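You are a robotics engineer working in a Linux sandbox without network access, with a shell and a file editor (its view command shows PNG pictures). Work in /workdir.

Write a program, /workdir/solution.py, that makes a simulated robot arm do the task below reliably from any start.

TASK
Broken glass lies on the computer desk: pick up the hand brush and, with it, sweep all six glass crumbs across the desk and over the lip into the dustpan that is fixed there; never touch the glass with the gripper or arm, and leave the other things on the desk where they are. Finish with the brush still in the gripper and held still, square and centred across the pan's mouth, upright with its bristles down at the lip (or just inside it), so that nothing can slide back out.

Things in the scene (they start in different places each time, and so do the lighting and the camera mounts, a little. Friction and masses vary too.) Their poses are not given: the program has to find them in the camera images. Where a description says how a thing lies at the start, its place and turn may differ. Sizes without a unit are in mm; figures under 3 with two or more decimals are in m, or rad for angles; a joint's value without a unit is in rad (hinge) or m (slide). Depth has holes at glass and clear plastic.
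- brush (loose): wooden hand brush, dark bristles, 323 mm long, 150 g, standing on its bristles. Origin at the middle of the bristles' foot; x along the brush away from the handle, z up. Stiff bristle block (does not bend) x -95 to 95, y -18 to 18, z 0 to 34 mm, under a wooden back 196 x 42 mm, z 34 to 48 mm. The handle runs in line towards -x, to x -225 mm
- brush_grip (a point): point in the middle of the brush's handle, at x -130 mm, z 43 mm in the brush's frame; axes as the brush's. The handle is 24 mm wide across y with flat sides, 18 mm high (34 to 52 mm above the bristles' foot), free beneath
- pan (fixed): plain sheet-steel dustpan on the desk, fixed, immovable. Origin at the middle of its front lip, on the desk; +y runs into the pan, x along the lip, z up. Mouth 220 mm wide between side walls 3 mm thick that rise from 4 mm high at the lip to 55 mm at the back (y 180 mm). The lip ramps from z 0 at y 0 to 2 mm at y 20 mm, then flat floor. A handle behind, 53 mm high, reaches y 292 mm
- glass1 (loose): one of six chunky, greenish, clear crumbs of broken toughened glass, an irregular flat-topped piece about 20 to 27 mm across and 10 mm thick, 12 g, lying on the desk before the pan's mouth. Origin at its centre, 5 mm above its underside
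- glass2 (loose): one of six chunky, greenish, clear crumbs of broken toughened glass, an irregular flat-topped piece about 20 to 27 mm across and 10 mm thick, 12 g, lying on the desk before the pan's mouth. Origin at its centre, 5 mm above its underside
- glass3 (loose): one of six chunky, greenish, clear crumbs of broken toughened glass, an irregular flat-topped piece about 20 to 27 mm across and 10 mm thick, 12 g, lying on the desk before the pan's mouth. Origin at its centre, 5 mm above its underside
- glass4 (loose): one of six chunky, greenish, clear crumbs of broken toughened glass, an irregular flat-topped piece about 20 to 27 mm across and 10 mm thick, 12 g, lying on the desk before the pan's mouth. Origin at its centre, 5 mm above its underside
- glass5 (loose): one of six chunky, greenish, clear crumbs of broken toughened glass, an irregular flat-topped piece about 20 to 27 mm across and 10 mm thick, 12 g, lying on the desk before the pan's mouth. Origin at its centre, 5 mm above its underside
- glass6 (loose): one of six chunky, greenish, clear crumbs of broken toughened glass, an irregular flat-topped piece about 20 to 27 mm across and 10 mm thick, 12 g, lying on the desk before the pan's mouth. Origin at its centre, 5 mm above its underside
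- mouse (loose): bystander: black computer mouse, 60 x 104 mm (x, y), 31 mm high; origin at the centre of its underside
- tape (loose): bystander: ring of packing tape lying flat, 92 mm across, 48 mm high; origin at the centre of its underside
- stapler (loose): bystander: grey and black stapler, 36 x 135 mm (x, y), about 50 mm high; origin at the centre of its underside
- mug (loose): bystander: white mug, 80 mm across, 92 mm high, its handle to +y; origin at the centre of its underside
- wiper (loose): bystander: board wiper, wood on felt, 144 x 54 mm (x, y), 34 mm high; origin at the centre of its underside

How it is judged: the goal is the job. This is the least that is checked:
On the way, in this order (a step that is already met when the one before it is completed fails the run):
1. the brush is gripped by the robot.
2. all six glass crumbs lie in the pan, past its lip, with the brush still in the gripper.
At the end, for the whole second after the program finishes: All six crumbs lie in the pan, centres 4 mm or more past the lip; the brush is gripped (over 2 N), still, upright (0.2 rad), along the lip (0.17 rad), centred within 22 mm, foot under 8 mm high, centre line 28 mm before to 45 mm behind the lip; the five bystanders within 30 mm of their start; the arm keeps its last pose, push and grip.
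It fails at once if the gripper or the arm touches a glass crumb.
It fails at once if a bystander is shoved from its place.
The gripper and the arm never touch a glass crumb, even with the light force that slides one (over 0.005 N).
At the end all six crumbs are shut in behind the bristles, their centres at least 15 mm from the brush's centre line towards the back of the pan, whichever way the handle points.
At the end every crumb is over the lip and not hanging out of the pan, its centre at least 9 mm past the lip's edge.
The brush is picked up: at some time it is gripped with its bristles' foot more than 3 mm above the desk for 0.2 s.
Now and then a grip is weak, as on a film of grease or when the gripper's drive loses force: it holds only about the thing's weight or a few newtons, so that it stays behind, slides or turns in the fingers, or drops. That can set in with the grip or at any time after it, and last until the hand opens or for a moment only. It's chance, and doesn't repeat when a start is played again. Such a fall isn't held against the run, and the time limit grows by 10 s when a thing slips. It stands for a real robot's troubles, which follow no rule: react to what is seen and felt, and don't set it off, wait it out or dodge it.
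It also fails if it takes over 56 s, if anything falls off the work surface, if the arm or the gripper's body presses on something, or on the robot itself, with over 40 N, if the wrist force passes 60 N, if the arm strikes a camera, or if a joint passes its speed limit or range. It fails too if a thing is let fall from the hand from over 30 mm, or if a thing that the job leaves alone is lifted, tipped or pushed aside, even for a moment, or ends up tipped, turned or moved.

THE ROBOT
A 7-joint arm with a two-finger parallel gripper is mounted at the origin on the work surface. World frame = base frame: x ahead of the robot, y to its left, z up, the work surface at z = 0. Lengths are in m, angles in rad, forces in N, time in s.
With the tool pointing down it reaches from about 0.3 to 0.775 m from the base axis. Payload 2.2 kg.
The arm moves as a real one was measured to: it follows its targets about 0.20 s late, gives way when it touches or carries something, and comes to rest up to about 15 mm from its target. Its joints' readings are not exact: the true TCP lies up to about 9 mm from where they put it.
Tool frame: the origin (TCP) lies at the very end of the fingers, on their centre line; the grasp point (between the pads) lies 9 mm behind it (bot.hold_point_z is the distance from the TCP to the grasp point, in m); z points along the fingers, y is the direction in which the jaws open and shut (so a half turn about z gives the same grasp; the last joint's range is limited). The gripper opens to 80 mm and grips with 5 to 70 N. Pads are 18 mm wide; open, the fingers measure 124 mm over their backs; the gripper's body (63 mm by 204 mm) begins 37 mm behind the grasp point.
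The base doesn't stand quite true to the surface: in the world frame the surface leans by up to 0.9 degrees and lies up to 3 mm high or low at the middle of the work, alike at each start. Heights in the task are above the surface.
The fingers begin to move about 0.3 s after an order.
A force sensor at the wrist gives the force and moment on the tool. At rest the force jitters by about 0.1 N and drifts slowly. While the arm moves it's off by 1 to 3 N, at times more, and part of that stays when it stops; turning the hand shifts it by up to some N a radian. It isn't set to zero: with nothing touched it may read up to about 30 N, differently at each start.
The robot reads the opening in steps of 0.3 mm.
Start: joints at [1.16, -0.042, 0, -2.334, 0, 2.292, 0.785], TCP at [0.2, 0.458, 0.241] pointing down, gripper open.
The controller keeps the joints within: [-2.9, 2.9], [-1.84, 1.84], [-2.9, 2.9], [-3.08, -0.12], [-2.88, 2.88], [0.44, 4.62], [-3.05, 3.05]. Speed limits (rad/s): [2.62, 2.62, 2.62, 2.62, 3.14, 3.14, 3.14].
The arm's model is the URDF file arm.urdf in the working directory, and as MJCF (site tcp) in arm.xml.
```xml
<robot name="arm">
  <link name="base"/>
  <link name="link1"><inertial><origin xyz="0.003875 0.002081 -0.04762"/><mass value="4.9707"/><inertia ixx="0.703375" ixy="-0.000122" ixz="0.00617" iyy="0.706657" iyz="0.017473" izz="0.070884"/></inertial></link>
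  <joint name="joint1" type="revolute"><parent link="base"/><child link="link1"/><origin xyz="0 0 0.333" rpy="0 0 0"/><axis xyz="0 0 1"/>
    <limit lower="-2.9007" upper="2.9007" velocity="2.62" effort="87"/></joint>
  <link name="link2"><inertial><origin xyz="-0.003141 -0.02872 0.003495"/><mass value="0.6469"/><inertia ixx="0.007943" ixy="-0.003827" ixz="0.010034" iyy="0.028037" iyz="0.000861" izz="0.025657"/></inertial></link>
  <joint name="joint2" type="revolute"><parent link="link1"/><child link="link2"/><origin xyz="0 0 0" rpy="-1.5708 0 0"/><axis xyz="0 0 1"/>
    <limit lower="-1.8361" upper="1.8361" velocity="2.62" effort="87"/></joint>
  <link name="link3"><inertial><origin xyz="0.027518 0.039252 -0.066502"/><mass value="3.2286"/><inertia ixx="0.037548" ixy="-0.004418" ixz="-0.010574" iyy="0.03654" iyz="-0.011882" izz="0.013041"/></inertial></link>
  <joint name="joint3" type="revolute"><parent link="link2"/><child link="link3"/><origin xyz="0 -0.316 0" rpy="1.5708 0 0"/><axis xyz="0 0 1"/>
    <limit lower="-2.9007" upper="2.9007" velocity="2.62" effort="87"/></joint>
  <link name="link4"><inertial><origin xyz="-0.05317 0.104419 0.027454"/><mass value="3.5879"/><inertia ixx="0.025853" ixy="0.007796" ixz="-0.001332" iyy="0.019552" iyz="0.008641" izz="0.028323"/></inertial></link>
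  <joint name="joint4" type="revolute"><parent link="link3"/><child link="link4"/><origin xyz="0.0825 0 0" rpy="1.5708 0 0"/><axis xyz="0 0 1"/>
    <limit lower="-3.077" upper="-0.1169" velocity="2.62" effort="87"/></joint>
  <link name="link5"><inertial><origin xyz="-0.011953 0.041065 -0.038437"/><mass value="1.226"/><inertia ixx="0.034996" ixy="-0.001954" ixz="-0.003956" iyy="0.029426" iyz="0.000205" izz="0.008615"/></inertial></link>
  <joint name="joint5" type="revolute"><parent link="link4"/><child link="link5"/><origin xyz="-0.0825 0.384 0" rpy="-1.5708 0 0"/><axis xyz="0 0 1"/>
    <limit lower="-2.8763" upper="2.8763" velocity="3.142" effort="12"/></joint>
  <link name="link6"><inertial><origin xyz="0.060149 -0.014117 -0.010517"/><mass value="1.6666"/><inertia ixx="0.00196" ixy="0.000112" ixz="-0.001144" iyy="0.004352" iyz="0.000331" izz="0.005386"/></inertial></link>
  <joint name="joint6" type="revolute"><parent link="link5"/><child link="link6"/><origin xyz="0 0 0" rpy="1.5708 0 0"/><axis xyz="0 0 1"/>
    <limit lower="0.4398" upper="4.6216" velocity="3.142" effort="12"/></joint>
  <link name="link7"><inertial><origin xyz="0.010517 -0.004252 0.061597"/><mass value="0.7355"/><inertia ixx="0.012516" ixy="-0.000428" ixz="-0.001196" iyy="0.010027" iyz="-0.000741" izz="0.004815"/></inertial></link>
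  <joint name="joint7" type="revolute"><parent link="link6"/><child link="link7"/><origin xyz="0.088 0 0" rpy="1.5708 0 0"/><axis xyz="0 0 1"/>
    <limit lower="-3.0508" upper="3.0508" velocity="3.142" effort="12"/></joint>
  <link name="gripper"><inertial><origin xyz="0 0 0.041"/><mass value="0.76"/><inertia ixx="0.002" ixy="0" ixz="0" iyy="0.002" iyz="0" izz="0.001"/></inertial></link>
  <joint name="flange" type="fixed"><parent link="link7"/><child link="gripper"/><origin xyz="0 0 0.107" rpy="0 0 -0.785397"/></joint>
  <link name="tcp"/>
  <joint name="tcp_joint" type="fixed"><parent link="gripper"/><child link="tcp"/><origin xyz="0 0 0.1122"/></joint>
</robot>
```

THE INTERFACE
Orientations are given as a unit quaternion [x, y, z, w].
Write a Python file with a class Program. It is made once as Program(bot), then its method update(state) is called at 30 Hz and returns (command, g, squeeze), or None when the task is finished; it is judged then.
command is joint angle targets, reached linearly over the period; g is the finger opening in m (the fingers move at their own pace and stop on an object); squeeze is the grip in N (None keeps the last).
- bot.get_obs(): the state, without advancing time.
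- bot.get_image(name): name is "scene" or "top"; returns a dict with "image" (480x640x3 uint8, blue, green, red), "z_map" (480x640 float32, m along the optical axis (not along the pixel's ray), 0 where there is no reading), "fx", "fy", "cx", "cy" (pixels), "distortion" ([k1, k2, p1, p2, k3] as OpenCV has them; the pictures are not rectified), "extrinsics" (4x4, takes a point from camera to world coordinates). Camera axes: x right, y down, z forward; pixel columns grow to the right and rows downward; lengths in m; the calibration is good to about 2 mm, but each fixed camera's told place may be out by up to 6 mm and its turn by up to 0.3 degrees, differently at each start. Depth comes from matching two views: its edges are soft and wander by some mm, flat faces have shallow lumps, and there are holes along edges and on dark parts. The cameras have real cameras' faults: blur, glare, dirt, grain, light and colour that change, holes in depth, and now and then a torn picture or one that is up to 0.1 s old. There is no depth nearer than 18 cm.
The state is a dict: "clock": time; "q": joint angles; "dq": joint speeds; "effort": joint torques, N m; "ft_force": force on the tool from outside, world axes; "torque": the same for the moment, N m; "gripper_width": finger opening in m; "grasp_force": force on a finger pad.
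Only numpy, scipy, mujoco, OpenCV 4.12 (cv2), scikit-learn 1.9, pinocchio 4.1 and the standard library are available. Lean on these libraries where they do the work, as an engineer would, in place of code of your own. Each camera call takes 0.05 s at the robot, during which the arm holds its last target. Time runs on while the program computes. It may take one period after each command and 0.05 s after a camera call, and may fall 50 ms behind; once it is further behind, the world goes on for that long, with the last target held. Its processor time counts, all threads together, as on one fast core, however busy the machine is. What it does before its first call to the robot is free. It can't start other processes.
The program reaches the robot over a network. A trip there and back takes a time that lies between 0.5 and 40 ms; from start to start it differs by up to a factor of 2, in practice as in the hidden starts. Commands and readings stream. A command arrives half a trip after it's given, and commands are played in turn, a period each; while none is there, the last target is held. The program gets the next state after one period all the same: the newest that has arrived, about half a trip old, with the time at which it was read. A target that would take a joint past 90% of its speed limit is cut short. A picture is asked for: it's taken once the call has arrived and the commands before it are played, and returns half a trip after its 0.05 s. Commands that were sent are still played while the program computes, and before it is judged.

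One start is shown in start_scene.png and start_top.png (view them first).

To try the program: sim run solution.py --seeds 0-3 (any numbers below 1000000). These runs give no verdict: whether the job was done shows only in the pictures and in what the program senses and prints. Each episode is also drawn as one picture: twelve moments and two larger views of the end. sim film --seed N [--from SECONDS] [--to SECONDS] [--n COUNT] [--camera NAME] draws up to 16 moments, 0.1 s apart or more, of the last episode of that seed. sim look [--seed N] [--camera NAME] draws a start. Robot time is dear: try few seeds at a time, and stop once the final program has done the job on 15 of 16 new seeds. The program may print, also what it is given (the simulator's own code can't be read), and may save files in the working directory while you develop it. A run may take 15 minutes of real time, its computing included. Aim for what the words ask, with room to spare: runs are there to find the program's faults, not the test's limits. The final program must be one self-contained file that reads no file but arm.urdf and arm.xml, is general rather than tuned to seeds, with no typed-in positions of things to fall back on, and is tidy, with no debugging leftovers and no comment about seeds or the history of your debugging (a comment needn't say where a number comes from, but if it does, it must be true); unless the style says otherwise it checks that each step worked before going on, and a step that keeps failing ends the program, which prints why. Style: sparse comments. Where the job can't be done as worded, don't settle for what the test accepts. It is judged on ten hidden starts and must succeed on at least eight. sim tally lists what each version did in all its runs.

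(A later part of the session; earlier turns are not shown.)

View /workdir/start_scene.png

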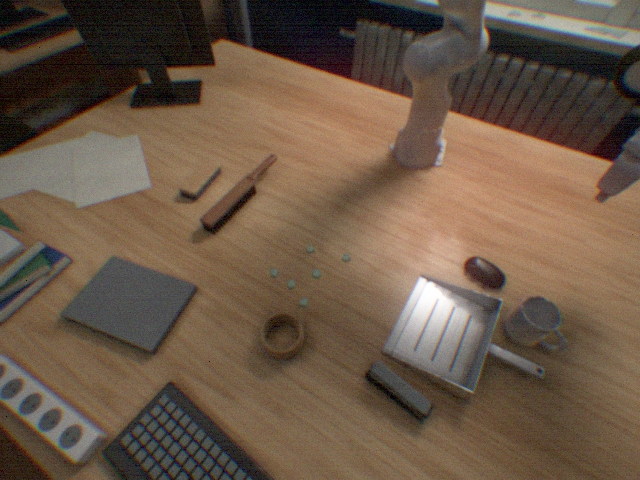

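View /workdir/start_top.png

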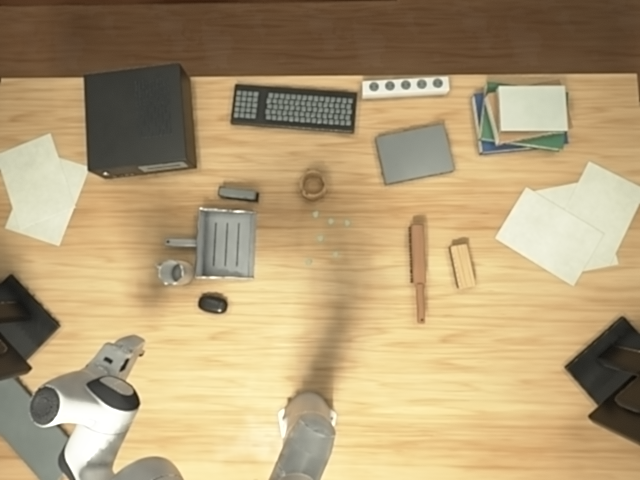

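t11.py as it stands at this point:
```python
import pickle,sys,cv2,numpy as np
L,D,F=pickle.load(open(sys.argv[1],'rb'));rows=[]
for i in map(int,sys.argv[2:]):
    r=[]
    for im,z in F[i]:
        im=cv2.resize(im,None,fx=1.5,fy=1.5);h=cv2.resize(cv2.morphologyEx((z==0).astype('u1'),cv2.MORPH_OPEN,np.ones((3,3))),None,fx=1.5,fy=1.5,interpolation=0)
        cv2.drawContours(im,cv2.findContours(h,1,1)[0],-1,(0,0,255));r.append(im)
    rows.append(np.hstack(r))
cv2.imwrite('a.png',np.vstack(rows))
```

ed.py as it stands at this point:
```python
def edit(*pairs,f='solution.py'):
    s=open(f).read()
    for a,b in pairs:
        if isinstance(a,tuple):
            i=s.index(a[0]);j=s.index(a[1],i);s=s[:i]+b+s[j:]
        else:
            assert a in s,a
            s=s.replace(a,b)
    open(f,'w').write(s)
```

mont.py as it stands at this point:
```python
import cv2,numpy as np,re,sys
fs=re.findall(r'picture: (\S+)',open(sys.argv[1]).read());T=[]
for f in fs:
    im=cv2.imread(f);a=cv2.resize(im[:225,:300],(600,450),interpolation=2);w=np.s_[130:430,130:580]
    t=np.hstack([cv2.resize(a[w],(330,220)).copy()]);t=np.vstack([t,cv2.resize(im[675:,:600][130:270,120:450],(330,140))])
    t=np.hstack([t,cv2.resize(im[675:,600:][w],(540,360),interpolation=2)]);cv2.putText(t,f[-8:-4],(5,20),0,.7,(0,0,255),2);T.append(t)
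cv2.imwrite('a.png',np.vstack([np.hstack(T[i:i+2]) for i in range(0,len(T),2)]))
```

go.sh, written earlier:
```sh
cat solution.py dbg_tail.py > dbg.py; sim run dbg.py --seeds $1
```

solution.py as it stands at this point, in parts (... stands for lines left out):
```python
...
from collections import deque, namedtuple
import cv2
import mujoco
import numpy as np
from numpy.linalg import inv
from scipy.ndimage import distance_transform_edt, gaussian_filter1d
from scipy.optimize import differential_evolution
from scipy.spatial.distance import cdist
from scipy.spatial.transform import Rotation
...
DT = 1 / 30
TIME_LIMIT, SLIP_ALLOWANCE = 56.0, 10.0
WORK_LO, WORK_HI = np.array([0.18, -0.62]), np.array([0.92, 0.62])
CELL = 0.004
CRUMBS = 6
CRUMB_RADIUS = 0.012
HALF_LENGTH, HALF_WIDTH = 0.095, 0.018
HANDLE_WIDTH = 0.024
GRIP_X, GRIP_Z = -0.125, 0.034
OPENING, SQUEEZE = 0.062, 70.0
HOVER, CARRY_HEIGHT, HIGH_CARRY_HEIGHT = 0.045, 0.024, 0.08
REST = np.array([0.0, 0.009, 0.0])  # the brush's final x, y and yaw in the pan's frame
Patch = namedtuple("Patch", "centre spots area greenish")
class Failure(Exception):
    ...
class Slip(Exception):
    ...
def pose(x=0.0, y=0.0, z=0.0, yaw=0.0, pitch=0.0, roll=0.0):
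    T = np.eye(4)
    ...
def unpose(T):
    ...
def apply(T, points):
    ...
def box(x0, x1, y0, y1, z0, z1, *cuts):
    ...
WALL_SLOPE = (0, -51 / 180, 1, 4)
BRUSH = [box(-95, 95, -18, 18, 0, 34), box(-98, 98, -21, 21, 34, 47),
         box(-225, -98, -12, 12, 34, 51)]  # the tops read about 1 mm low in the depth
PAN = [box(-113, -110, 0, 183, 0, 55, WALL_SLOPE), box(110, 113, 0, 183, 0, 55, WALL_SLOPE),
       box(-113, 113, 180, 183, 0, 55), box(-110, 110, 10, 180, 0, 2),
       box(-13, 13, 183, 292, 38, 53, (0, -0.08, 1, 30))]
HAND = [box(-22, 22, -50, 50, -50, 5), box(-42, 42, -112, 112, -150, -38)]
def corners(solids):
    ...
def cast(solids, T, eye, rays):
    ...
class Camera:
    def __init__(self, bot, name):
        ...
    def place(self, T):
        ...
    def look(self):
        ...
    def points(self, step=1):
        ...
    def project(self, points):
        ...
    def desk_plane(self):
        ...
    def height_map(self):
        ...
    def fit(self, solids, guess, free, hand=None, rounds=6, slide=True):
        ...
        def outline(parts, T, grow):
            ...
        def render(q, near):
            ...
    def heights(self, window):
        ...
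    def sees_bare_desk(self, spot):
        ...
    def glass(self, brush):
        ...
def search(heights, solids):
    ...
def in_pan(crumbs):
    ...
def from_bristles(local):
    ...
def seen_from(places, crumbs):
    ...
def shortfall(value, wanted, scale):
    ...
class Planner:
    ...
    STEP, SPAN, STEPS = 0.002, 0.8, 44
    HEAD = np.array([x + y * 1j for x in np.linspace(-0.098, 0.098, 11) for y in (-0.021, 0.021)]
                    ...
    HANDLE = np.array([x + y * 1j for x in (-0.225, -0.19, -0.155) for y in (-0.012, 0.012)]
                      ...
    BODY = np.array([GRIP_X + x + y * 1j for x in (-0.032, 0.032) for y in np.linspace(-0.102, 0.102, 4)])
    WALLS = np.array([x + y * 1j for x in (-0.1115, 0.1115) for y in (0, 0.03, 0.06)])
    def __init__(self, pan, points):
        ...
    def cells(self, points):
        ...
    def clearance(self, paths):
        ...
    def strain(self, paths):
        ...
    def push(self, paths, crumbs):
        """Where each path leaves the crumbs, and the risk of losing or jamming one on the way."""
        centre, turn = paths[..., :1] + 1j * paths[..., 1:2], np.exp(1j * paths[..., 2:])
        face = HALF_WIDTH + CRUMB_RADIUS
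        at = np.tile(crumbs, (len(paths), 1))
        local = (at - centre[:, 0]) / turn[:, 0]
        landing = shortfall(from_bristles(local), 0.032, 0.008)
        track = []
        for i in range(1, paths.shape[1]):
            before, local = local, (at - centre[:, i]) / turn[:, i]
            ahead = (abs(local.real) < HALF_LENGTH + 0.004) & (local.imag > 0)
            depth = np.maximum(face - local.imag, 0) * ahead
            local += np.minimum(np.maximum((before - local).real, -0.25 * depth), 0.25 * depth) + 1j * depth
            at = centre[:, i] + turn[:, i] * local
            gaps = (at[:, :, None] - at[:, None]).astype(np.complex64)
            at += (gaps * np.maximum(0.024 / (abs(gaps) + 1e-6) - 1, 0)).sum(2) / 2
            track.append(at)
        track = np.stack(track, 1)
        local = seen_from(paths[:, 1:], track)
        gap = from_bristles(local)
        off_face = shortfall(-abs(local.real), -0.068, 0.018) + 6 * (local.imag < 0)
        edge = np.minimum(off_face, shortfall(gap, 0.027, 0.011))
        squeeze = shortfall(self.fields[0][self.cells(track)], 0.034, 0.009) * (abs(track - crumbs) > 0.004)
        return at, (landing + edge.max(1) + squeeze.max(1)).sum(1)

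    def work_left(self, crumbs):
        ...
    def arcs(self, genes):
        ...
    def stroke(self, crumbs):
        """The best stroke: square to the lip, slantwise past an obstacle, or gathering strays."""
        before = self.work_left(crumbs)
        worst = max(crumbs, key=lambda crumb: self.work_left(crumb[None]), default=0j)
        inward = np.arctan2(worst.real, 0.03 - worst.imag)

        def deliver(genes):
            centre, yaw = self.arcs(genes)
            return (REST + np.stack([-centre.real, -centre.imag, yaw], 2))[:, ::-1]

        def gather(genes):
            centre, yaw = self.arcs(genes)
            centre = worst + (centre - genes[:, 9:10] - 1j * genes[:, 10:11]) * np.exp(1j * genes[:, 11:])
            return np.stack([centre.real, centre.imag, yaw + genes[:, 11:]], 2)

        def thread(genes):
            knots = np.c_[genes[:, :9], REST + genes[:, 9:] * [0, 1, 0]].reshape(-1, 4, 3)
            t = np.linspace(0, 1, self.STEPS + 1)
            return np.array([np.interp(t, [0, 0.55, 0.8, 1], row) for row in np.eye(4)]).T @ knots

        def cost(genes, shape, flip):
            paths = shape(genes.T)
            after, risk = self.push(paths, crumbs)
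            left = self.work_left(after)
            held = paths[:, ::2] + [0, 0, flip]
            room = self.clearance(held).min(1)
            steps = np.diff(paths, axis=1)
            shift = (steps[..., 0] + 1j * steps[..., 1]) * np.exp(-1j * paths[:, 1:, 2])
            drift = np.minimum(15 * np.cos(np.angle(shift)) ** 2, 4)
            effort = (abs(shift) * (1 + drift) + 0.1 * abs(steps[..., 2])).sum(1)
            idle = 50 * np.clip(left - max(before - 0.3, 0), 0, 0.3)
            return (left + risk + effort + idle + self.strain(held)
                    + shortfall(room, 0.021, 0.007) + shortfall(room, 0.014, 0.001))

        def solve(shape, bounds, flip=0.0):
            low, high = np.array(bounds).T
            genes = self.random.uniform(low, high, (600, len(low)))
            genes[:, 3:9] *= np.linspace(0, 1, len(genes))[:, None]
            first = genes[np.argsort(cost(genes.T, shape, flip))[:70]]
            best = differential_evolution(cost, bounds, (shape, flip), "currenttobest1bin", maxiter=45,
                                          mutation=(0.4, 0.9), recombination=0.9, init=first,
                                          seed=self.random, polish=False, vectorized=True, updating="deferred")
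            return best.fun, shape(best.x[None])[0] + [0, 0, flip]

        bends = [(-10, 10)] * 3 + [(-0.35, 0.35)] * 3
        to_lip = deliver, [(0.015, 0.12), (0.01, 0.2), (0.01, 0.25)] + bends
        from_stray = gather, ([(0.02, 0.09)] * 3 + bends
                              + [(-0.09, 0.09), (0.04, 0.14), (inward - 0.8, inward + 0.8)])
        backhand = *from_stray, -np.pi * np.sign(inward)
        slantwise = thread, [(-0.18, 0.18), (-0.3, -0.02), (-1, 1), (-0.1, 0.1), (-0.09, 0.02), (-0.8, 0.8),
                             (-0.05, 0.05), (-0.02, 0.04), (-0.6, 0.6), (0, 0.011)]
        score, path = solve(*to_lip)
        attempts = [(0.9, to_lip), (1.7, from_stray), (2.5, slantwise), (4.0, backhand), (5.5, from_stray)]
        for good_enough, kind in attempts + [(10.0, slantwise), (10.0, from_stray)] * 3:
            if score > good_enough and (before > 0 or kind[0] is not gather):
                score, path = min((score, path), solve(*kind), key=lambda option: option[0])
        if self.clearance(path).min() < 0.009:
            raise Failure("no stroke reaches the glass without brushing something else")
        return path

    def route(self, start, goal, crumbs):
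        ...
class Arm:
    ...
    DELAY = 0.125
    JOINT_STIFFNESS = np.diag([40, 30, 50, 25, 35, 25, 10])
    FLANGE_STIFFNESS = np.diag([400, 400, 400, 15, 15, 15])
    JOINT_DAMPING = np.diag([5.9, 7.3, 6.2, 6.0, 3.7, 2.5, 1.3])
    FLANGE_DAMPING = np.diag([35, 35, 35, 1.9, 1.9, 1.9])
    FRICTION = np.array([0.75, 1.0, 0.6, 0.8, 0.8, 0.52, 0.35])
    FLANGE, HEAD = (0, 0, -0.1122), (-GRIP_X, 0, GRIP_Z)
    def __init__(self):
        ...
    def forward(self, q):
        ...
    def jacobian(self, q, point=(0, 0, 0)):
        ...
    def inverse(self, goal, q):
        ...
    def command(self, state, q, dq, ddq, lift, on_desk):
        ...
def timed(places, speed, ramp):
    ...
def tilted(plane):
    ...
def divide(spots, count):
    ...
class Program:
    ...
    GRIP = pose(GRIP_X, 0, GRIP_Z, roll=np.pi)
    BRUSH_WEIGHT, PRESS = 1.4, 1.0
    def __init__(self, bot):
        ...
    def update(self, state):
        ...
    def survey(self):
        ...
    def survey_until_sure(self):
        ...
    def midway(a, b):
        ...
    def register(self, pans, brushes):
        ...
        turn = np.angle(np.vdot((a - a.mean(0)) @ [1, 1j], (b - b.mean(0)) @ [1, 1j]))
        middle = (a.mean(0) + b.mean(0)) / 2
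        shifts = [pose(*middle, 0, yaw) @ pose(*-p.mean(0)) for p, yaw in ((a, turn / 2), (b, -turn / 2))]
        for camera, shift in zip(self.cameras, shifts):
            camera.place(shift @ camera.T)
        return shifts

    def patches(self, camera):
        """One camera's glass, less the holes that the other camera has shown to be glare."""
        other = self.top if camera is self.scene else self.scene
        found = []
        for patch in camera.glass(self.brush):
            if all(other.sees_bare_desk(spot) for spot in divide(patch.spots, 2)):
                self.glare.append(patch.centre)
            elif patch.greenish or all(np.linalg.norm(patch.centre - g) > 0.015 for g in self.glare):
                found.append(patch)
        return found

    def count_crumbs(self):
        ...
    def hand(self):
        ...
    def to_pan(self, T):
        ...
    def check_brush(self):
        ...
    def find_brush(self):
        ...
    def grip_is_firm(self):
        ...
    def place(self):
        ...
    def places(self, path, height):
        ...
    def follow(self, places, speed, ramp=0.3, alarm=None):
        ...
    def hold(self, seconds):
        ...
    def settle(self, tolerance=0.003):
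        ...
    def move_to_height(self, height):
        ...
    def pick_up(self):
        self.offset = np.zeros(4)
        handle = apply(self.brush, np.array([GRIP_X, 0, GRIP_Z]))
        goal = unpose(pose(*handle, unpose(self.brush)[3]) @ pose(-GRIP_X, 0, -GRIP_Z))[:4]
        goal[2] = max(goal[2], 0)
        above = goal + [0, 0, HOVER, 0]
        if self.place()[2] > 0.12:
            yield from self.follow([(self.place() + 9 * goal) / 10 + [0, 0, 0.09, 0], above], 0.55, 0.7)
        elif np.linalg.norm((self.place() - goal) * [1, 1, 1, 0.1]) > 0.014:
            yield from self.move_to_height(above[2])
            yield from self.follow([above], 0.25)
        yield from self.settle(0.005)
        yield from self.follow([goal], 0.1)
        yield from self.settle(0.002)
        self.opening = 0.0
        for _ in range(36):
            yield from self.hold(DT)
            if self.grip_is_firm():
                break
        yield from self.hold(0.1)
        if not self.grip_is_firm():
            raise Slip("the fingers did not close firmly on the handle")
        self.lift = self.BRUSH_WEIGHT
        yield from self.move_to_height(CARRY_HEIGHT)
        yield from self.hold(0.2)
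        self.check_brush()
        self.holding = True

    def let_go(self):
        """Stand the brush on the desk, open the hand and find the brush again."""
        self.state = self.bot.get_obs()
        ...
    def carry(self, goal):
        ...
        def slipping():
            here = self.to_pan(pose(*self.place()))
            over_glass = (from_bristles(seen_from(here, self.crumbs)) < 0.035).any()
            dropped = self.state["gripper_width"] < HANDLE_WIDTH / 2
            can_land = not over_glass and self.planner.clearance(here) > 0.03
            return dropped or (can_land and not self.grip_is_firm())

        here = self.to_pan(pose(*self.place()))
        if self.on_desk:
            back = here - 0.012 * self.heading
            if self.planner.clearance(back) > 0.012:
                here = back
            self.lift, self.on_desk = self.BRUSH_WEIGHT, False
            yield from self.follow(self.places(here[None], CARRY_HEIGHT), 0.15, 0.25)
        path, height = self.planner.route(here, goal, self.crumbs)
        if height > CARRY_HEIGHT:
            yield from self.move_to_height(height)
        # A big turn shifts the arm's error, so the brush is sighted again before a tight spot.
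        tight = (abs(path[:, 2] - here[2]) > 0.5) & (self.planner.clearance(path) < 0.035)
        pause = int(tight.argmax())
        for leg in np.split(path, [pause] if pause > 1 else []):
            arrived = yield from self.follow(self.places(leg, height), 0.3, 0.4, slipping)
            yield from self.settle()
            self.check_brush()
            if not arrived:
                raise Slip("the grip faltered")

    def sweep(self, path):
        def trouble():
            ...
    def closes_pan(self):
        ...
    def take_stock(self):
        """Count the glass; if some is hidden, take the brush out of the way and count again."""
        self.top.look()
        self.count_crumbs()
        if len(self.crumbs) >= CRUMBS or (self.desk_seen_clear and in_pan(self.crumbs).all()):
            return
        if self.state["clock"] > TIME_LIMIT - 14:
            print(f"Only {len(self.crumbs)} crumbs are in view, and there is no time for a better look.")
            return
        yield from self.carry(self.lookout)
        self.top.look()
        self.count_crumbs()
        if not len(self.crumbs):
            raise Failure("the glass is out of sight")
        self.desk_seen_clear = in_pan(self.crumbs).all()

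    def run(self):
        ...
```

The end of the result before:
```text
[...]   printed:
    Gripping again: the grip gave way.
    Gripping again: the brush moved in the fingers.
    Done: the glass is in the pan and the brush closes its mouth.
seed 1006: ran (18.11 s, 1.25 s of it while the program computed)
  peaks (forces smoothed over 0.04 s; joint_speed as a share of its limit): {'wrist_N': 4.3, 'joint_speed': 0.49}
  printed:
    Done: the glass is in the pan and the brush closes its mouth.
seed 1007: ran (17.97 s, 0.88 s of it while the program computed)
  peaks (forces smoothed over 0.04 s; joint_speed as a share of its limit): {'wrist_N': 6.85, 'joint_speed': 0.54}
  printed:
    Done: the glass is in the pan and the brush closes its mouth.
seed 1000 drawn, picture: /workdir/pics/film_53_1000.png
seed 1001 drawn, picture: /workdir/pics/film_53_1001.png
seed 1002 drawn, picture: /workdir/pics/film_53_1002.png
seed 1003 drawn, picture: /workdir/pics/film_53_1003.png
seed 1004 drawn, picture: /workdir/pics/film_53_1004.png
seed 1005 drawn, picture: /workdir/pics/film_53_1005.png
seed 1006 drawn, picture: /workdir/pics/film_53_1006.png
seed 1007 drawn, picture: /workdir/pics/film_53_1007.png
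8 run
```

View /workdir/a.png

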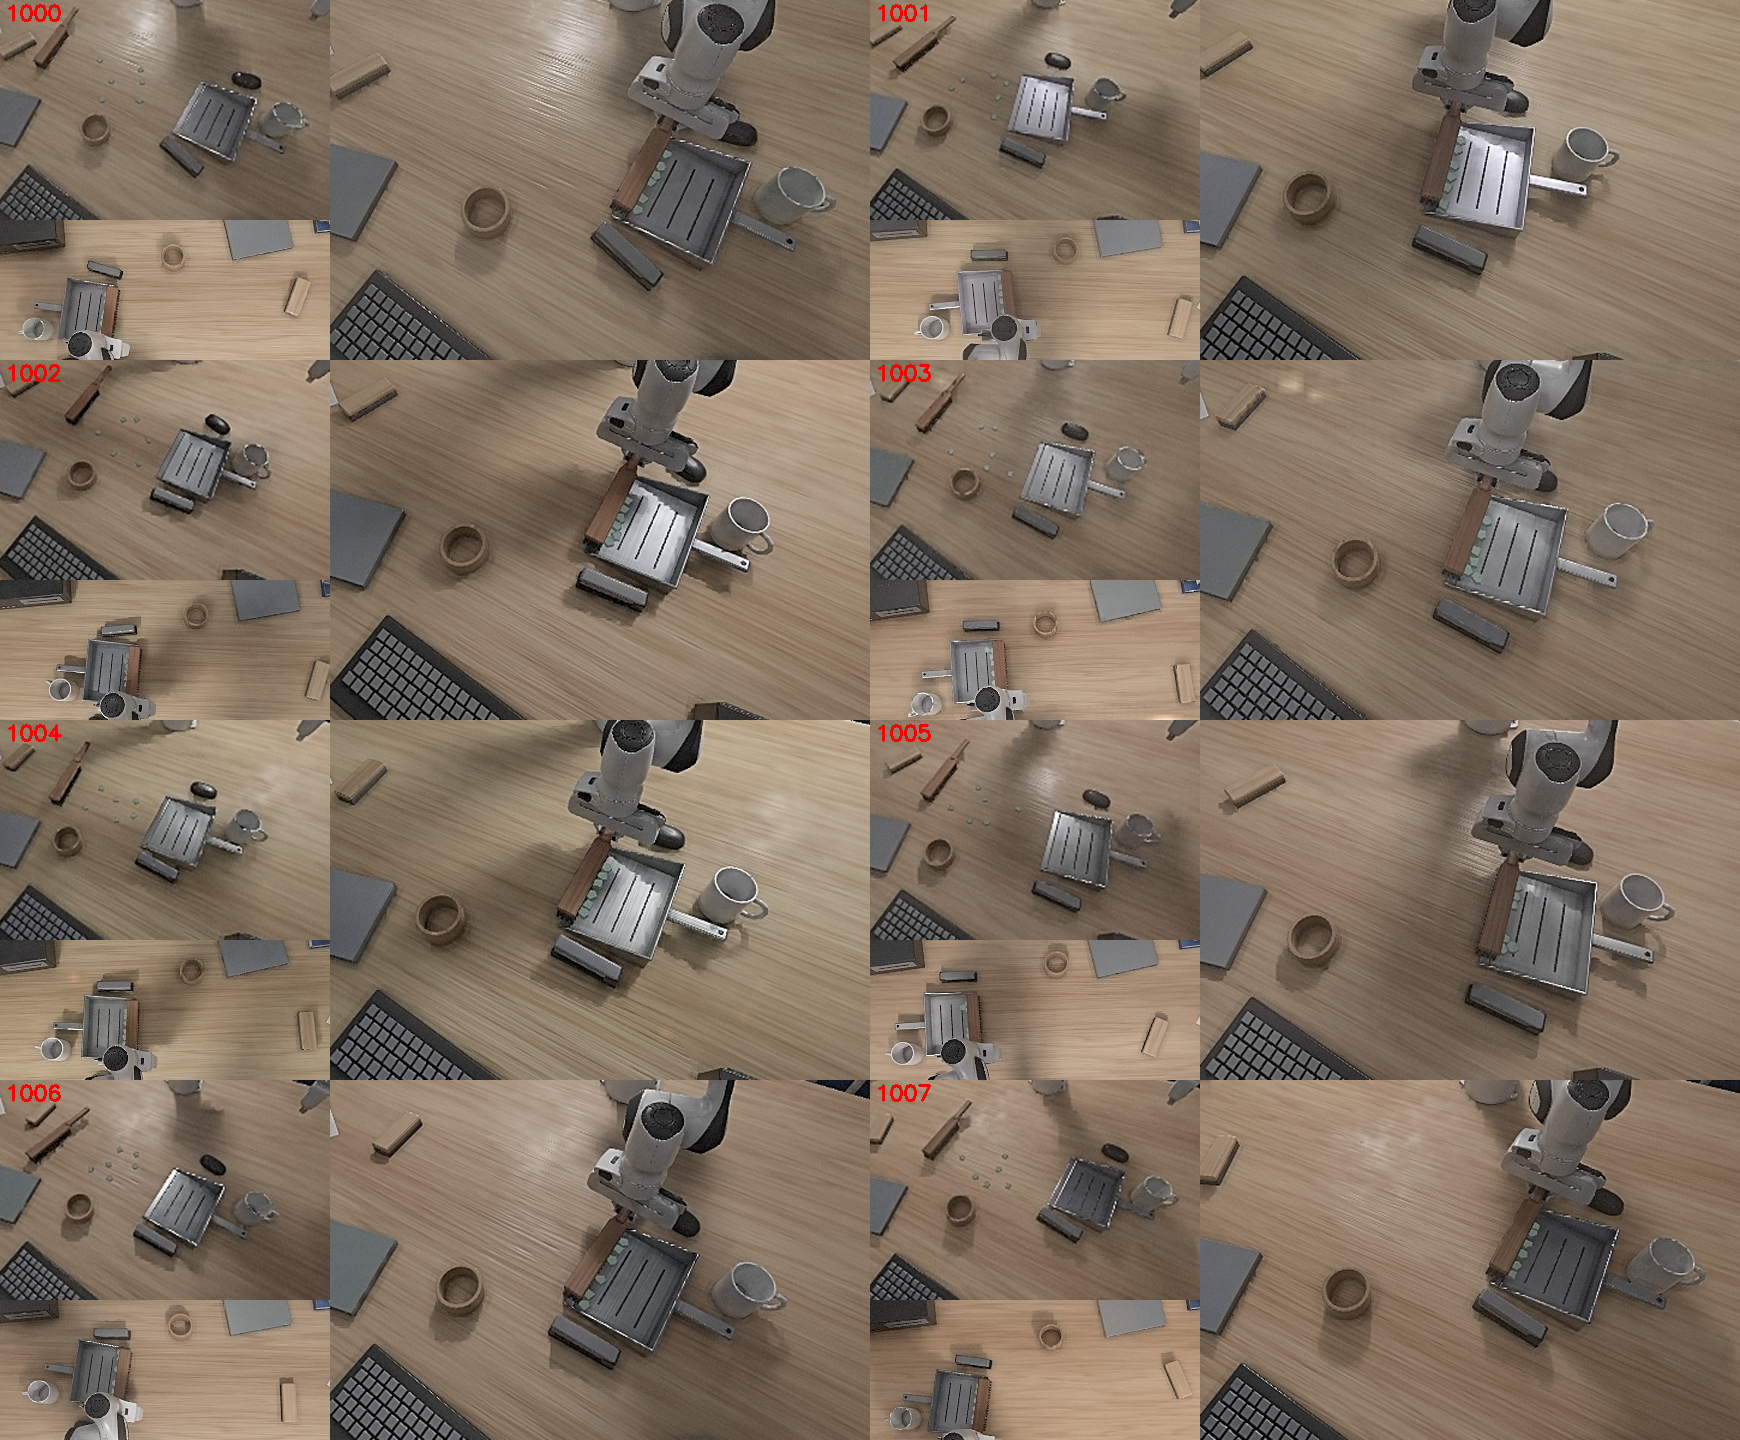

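```bash
cd /workdir; sh go.sh 1002 | grep -v inhand; python t11.py $(ls -t logs/*|head -1) 1 2
```

View /workdir/a.png

```text
seed 1002: ran (52.22 s, 3.32 s of it while the program computed)
  peaks (forces smoothed over 0.04 s; joint_speed as a share of its limit): {'wrist_N': 5.1, 'joint_speed': 0.58}
  printed:
    0.0 crumbs 6 [(-67, -165), (-38, -210), (-3, -81), (63, -265), (97, -69), (108, -168)] [[1.0, 1.0, 1.2, 0.9, 1.0, 1.0], [1.1, 1.0, 1.3, 0.8, 1.0, 0.8]]
    7.1 plan [ -138.4  -226.6 -1674.3] [0. 9. 0.] [(-36, 39), (-14, 39), (6, 39), (26, 39), (47, 39), (69, 39)] risk 0.20 room 20
    20.4 crumbs 1 [(133, -37)] [[1.1], [1.1]]
    23.8 crumbs 6 [(-42, 31), (-18, 31), (8, 31), (29, 32), (51, 30), (133, -37)] [[6.0, 1.1], [1.1, 1.2, 0.9, 1.0, 0.9, 0.8]]
    23.8 plan [ 133.1 -129.5  660.7] [0. 9. 0.] [(-41, 39), (-18, 39), (5, 39), (28, 39), (51, 39), (74, 39)] risk 0.44 room 16
    31.6 crumbs 0 [] [[], []]
    35.0 crumbs 6 [(-41, 31), (-17, 31), (8, 32), (30, 31), (49, 41), (66, 28)] [[5.9], [3.3, 1.0, 0.9, 0.8]]
    35.0 plan [  0.5 -26.6   0.8] [0. 9. 0.] [(-41, 39), (-17, 39), (5, 39), (29, 38), (49, 50), (70, 38)] risk 0.02 room 21
    40.2 crumbs 1 [(-27, 275)] [[0.7], []]
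    43.6 crumbs 7 [(-43, 34), (-23, 197), (-18, 36), (7, 37), (28, 38), (49, 46), (69, 38)] [[5.9, 0.3], [2.3, 1.0, 0.9]]
    43.6 plan [ -0.6 -21.4  14.7] [ 0.  12.1  0. ] [(-43, 42), (-23, 197), (-18, 42), (5, 42), (28, 41), (50, 50), (72, 41)] risk 0.06 room 21
    49.8 crumbs 0 [] [[], []]
    Only 0 crumbs are in view, and there is no time for a better look.
    Done: the glass is in the pan and the brush closes its mouth.
    log 5441
seed 1002 drawn, picture: /workdir/pics/film_54_1002.png
1 run
```

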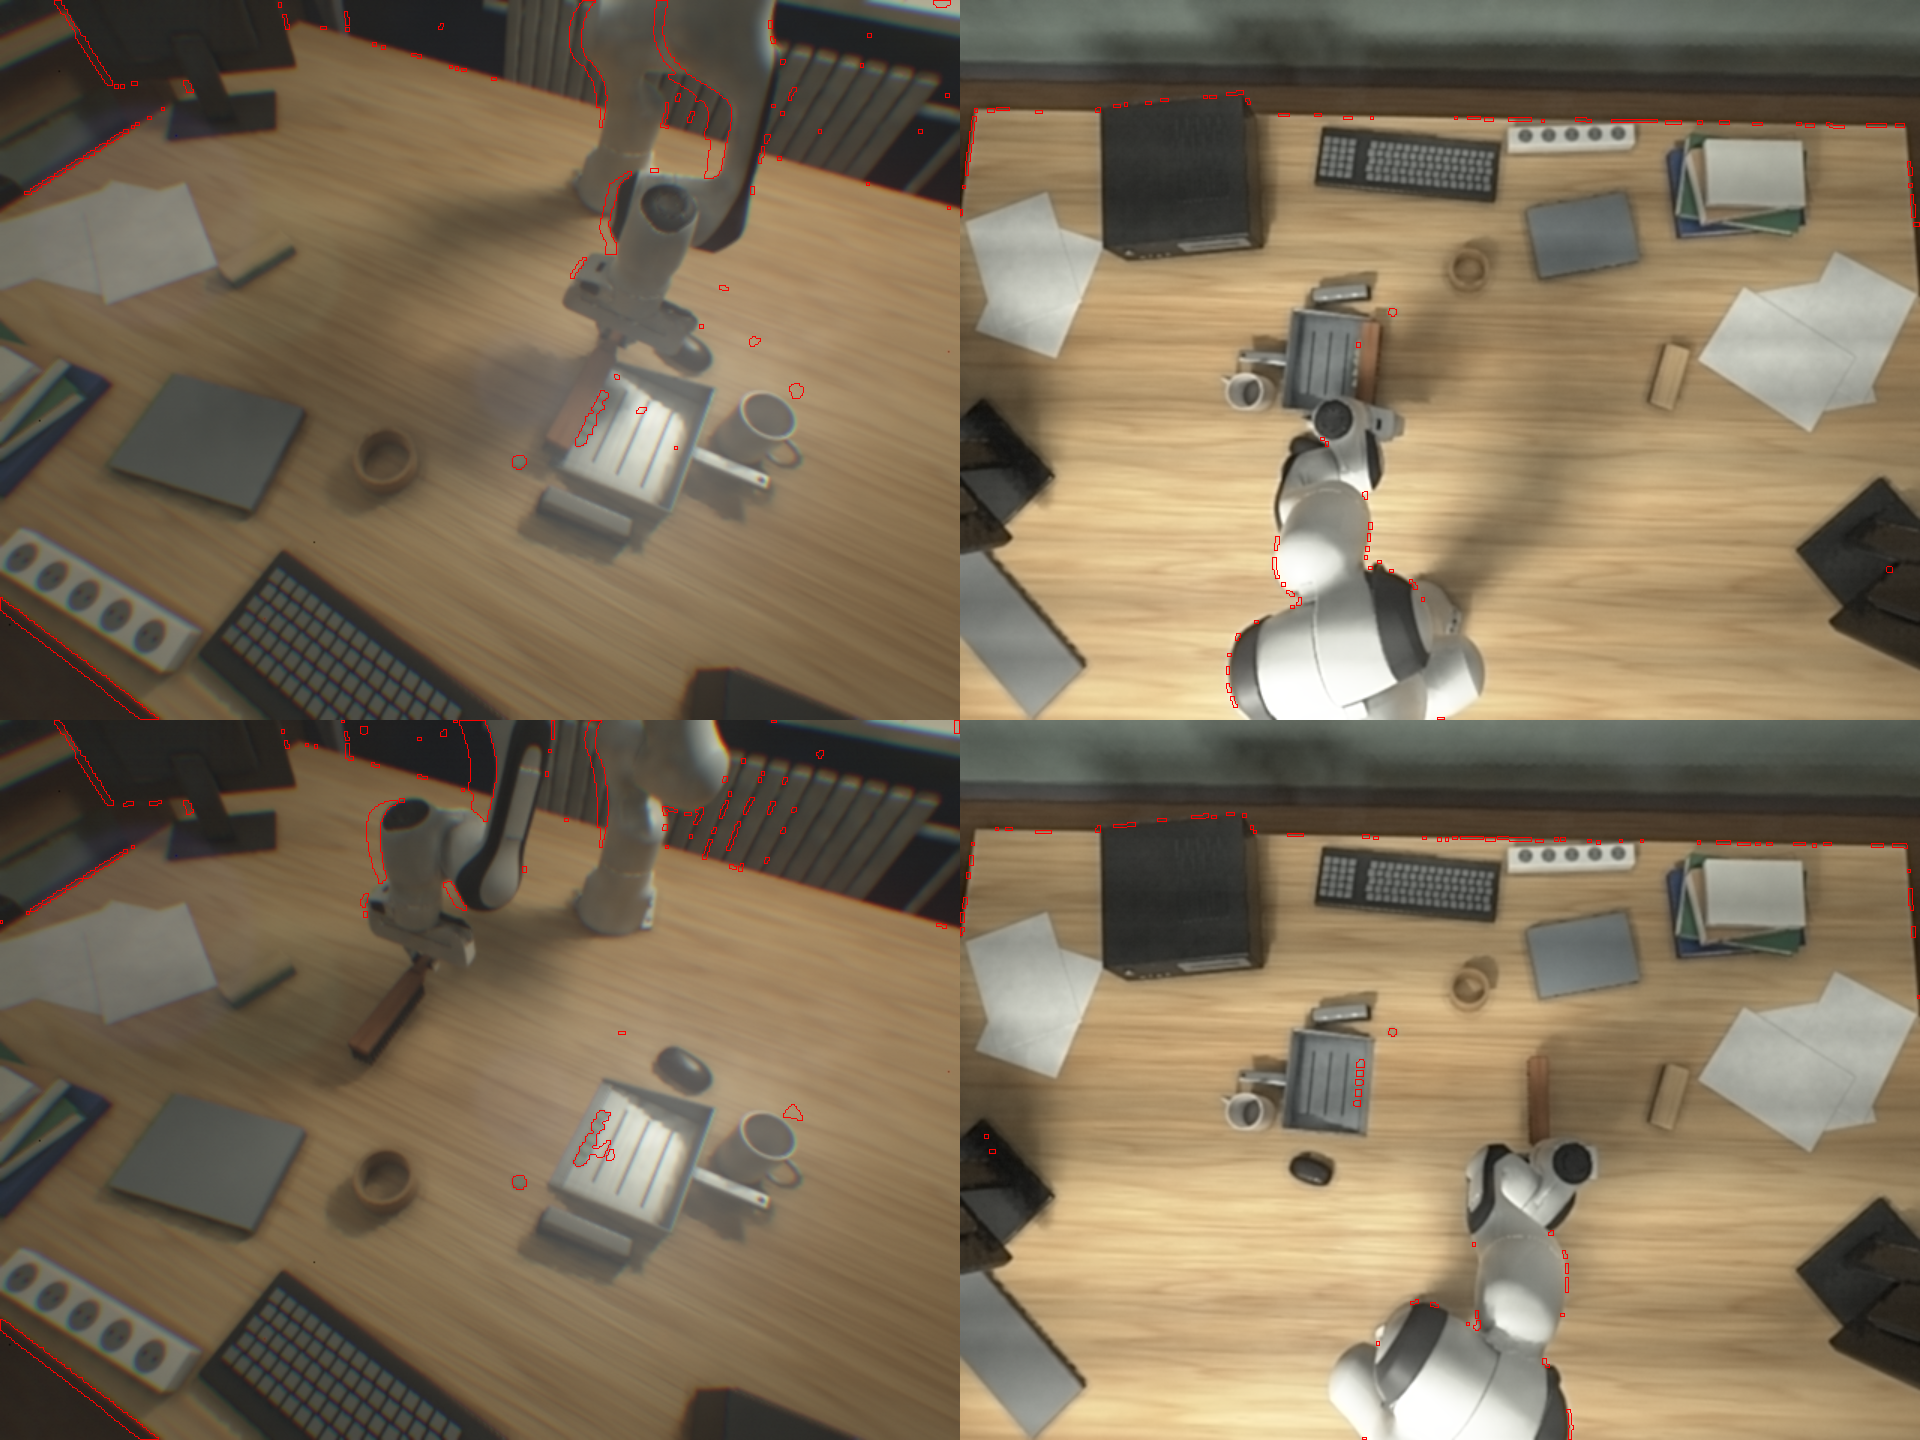

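```bash
cd /workdir; python - <<'E'
from ed import edit
edit(("        track = []\n","        track, creep = [], []\n"),
("            local += np.minimum(np.maximum((before - local).real, -0.25 * depth), 0.25 * depth) + 1j * depth\n",
"            rub = (before - local).real * (depth > 0)\n            creep.append(0.15 * rub)\n            local += np.minimum(np.maximum(rub, -0.25 * depth), 0.25 * depth) + 1j * depth\n"),
("        off_face = shortfall(-abs(local.real), -0.068, 0.018)","        outward = abs(local.real) + abs(np.stack(creep, 1).cumsum(1))\n        off_face = shortfall(-outward, -0.069, 0.018)"),
("0.1 * abs(steps[..., 2])","0.35 * abs(steps[..., 2])"),
("[(0.9, to_lip), (1.7, from_stray), (2.5, slantwise)","[(1.1, to_lip), (2.0, from_stray), (2.8, slantwise)"),
('''        for patch in camera.glass(self.brush):
''','''        for patch in filter(self.may_be_glass, camera.glass(self.brush)):
'''),
("    def patches(self, camera):",'''    def may_be_glass(self, patch):
        """Glass cannot get behind the pan, nor far from it once all has been seen inside."""
        x, y, _ = apply(inv(self.pan), np.r_[patch.centre, 0])
        return y < 0.15 and not (self.desk_seen_clear and (abs(x) > 0.13 or y < -0.08))

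    def patches(self, camera):'''),
("self.desk_seen_clear = in_pan(self.crumbs).all()","self.desk_seen_clear = bool(in_pan(self.crumbs).all())"),
("Done: the glass is in the pan and the brush closes its mouth.","Done: no glass is seen outside the pan and the brush closes its mouth."),
('''                    self.check_brush()
                    return
''','''                    self.check_brush()
                    self.state = self.bot.get_obs()
                    if not self.grip_is_firm():
                        raise Slip("the grip gave way")
                    return
'''),
)
E
python t10.py | head -7; sim run solution.py --seeds 1002; sim run solution.py --seeds 2000-2007 | tee r2.txt | grep -v drawn; python mont.py r2.txt
```

View /workdir/a.png

```text
[  0 115  23   5   1]
122 map9 | 1.5s in=5 r=2.4 room=18 | 1.7s in=6 r=6.4 room=13
29 map20 | 1.5s in=5 r=2.8 room=17 | 0.3s in=6 r=0.6 room=20
108 map14 | 1.2s in=0 r=0.1 room=21 | 1.6s in=1 r=0.0 room=19 | 2.4s in=5 r=0.6 room=19 | 1.2s in=6 r=0.5 room=19
112 map2 | 2.0s in=6 r=3.3 room=17
93 map22 | 1.2s in=4 r=0.0 room=21 | 1.4s in=4 r=1.0 room=19 | 0.4s in=6 r=0.1 room=20
84 map14 | 1.3s in=0 r=0.1 room=21 | 1.4s in=0 r=0.3 room=20 | 1.5s in=6 r=0.9 room=16
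seed 1002: ran (40.61 s, 2.44 s of it while the program computed)
  peaks (forces smoothed over 0.04 s; joint_speed as a share of its limit): {'wrist_N': 7.44, 'joint_speed': 0.61}
  printed:
    Done: no glass is seen outside the pan and the brush closes its mouth.
seed 1002 drawn, picture: /workdir/pics/film_55_1002.png
1 run
seed 2000: ran (31.54 s, 1.23 s of it while the program computed)
  peaks (forces smoothed over 0.04 s; joint_speed as a share of its limit): {'wrist_N': 4.63, 'joint_speed': 0.54}
  printed:
    Gripping again: the grip gave way.
    Gripping again: the brush moved in the fingers.
    Done: no glass is seen outside the pan and the brush closes its mouth.
seed 2001: ran (26.06 s, 1.17 s of it while the program computed)
  peaks (forces smoothed over 0.04 s; joint_speed as a share of its limit): {'wrist_N': 3.18, 'joint_speed': 0.6}
  printed:
    Done: no glass is seen outside the pan and the brush closes its mouth.
seed 2002: ran (27.3 s, 1.2 s of it while the program computed)
  peaks (forces smoothed over 0.04 s; joint_speed as a share of its limit): {'wrist_N': 4.83, 'joint_speed': 0.49}
  printed:
    Done: no glass is seen outside the pan and the brush closes its mouth.
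seed 2003: ran (27.32 s, 1.06 s of it while the program computed)
  peaks (forces smoothed over 0.04 s; joint_speed as a share of its limit): {'wrist_N': 4.42, 'joint_speed': 0.52}
  printed:
    Done: no glass is seen outside the pan and the brush closes its mouth.
seed 2004: ran (17.41 s, 0.95 s of it while the program computed)
  peaks (forces smoothed over 0.04 s; joint_speed as a share of its limit): {'wrist_N': 3.88, 'joint_speed': 0.58}
  printed:
    Done: no glass is seen outside the pan and the brush closes its mouth.
seed 2005: ran (27.86 s, 1.14 s of it while the program computed)
  peaks (forces smoothed over 0.04 s; joint_speed as a share of its limit): {'wrist_N': 5.14, 'joint_speed': 0.54}
  printed:
    Done: no glass is seen outside the pan and the brush closes its mouth.
seed 2006: ran (16.61 s, 0.92 s of it while the program computed)
  peaks (forces smoothed over 0.04 s; joint_speed as a share of its limit): {'wrist_N': 4.07, 'joint_speed': 0.53}
  printed:
    Done: no glass is seen outside the pan and the brush closes its mouth.
seed 2007: ran (25.39 s, 1.43 s of it while the program computed)
  peaks (forces smoothed over 0.04 s; joint_speed as a share of its limit): {'wrist_N': 3.82, 'joint_speed': 0.5}
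  printed:
    Done: no glass is seen outside the pan and the brush closes its mouth.
8 run
```

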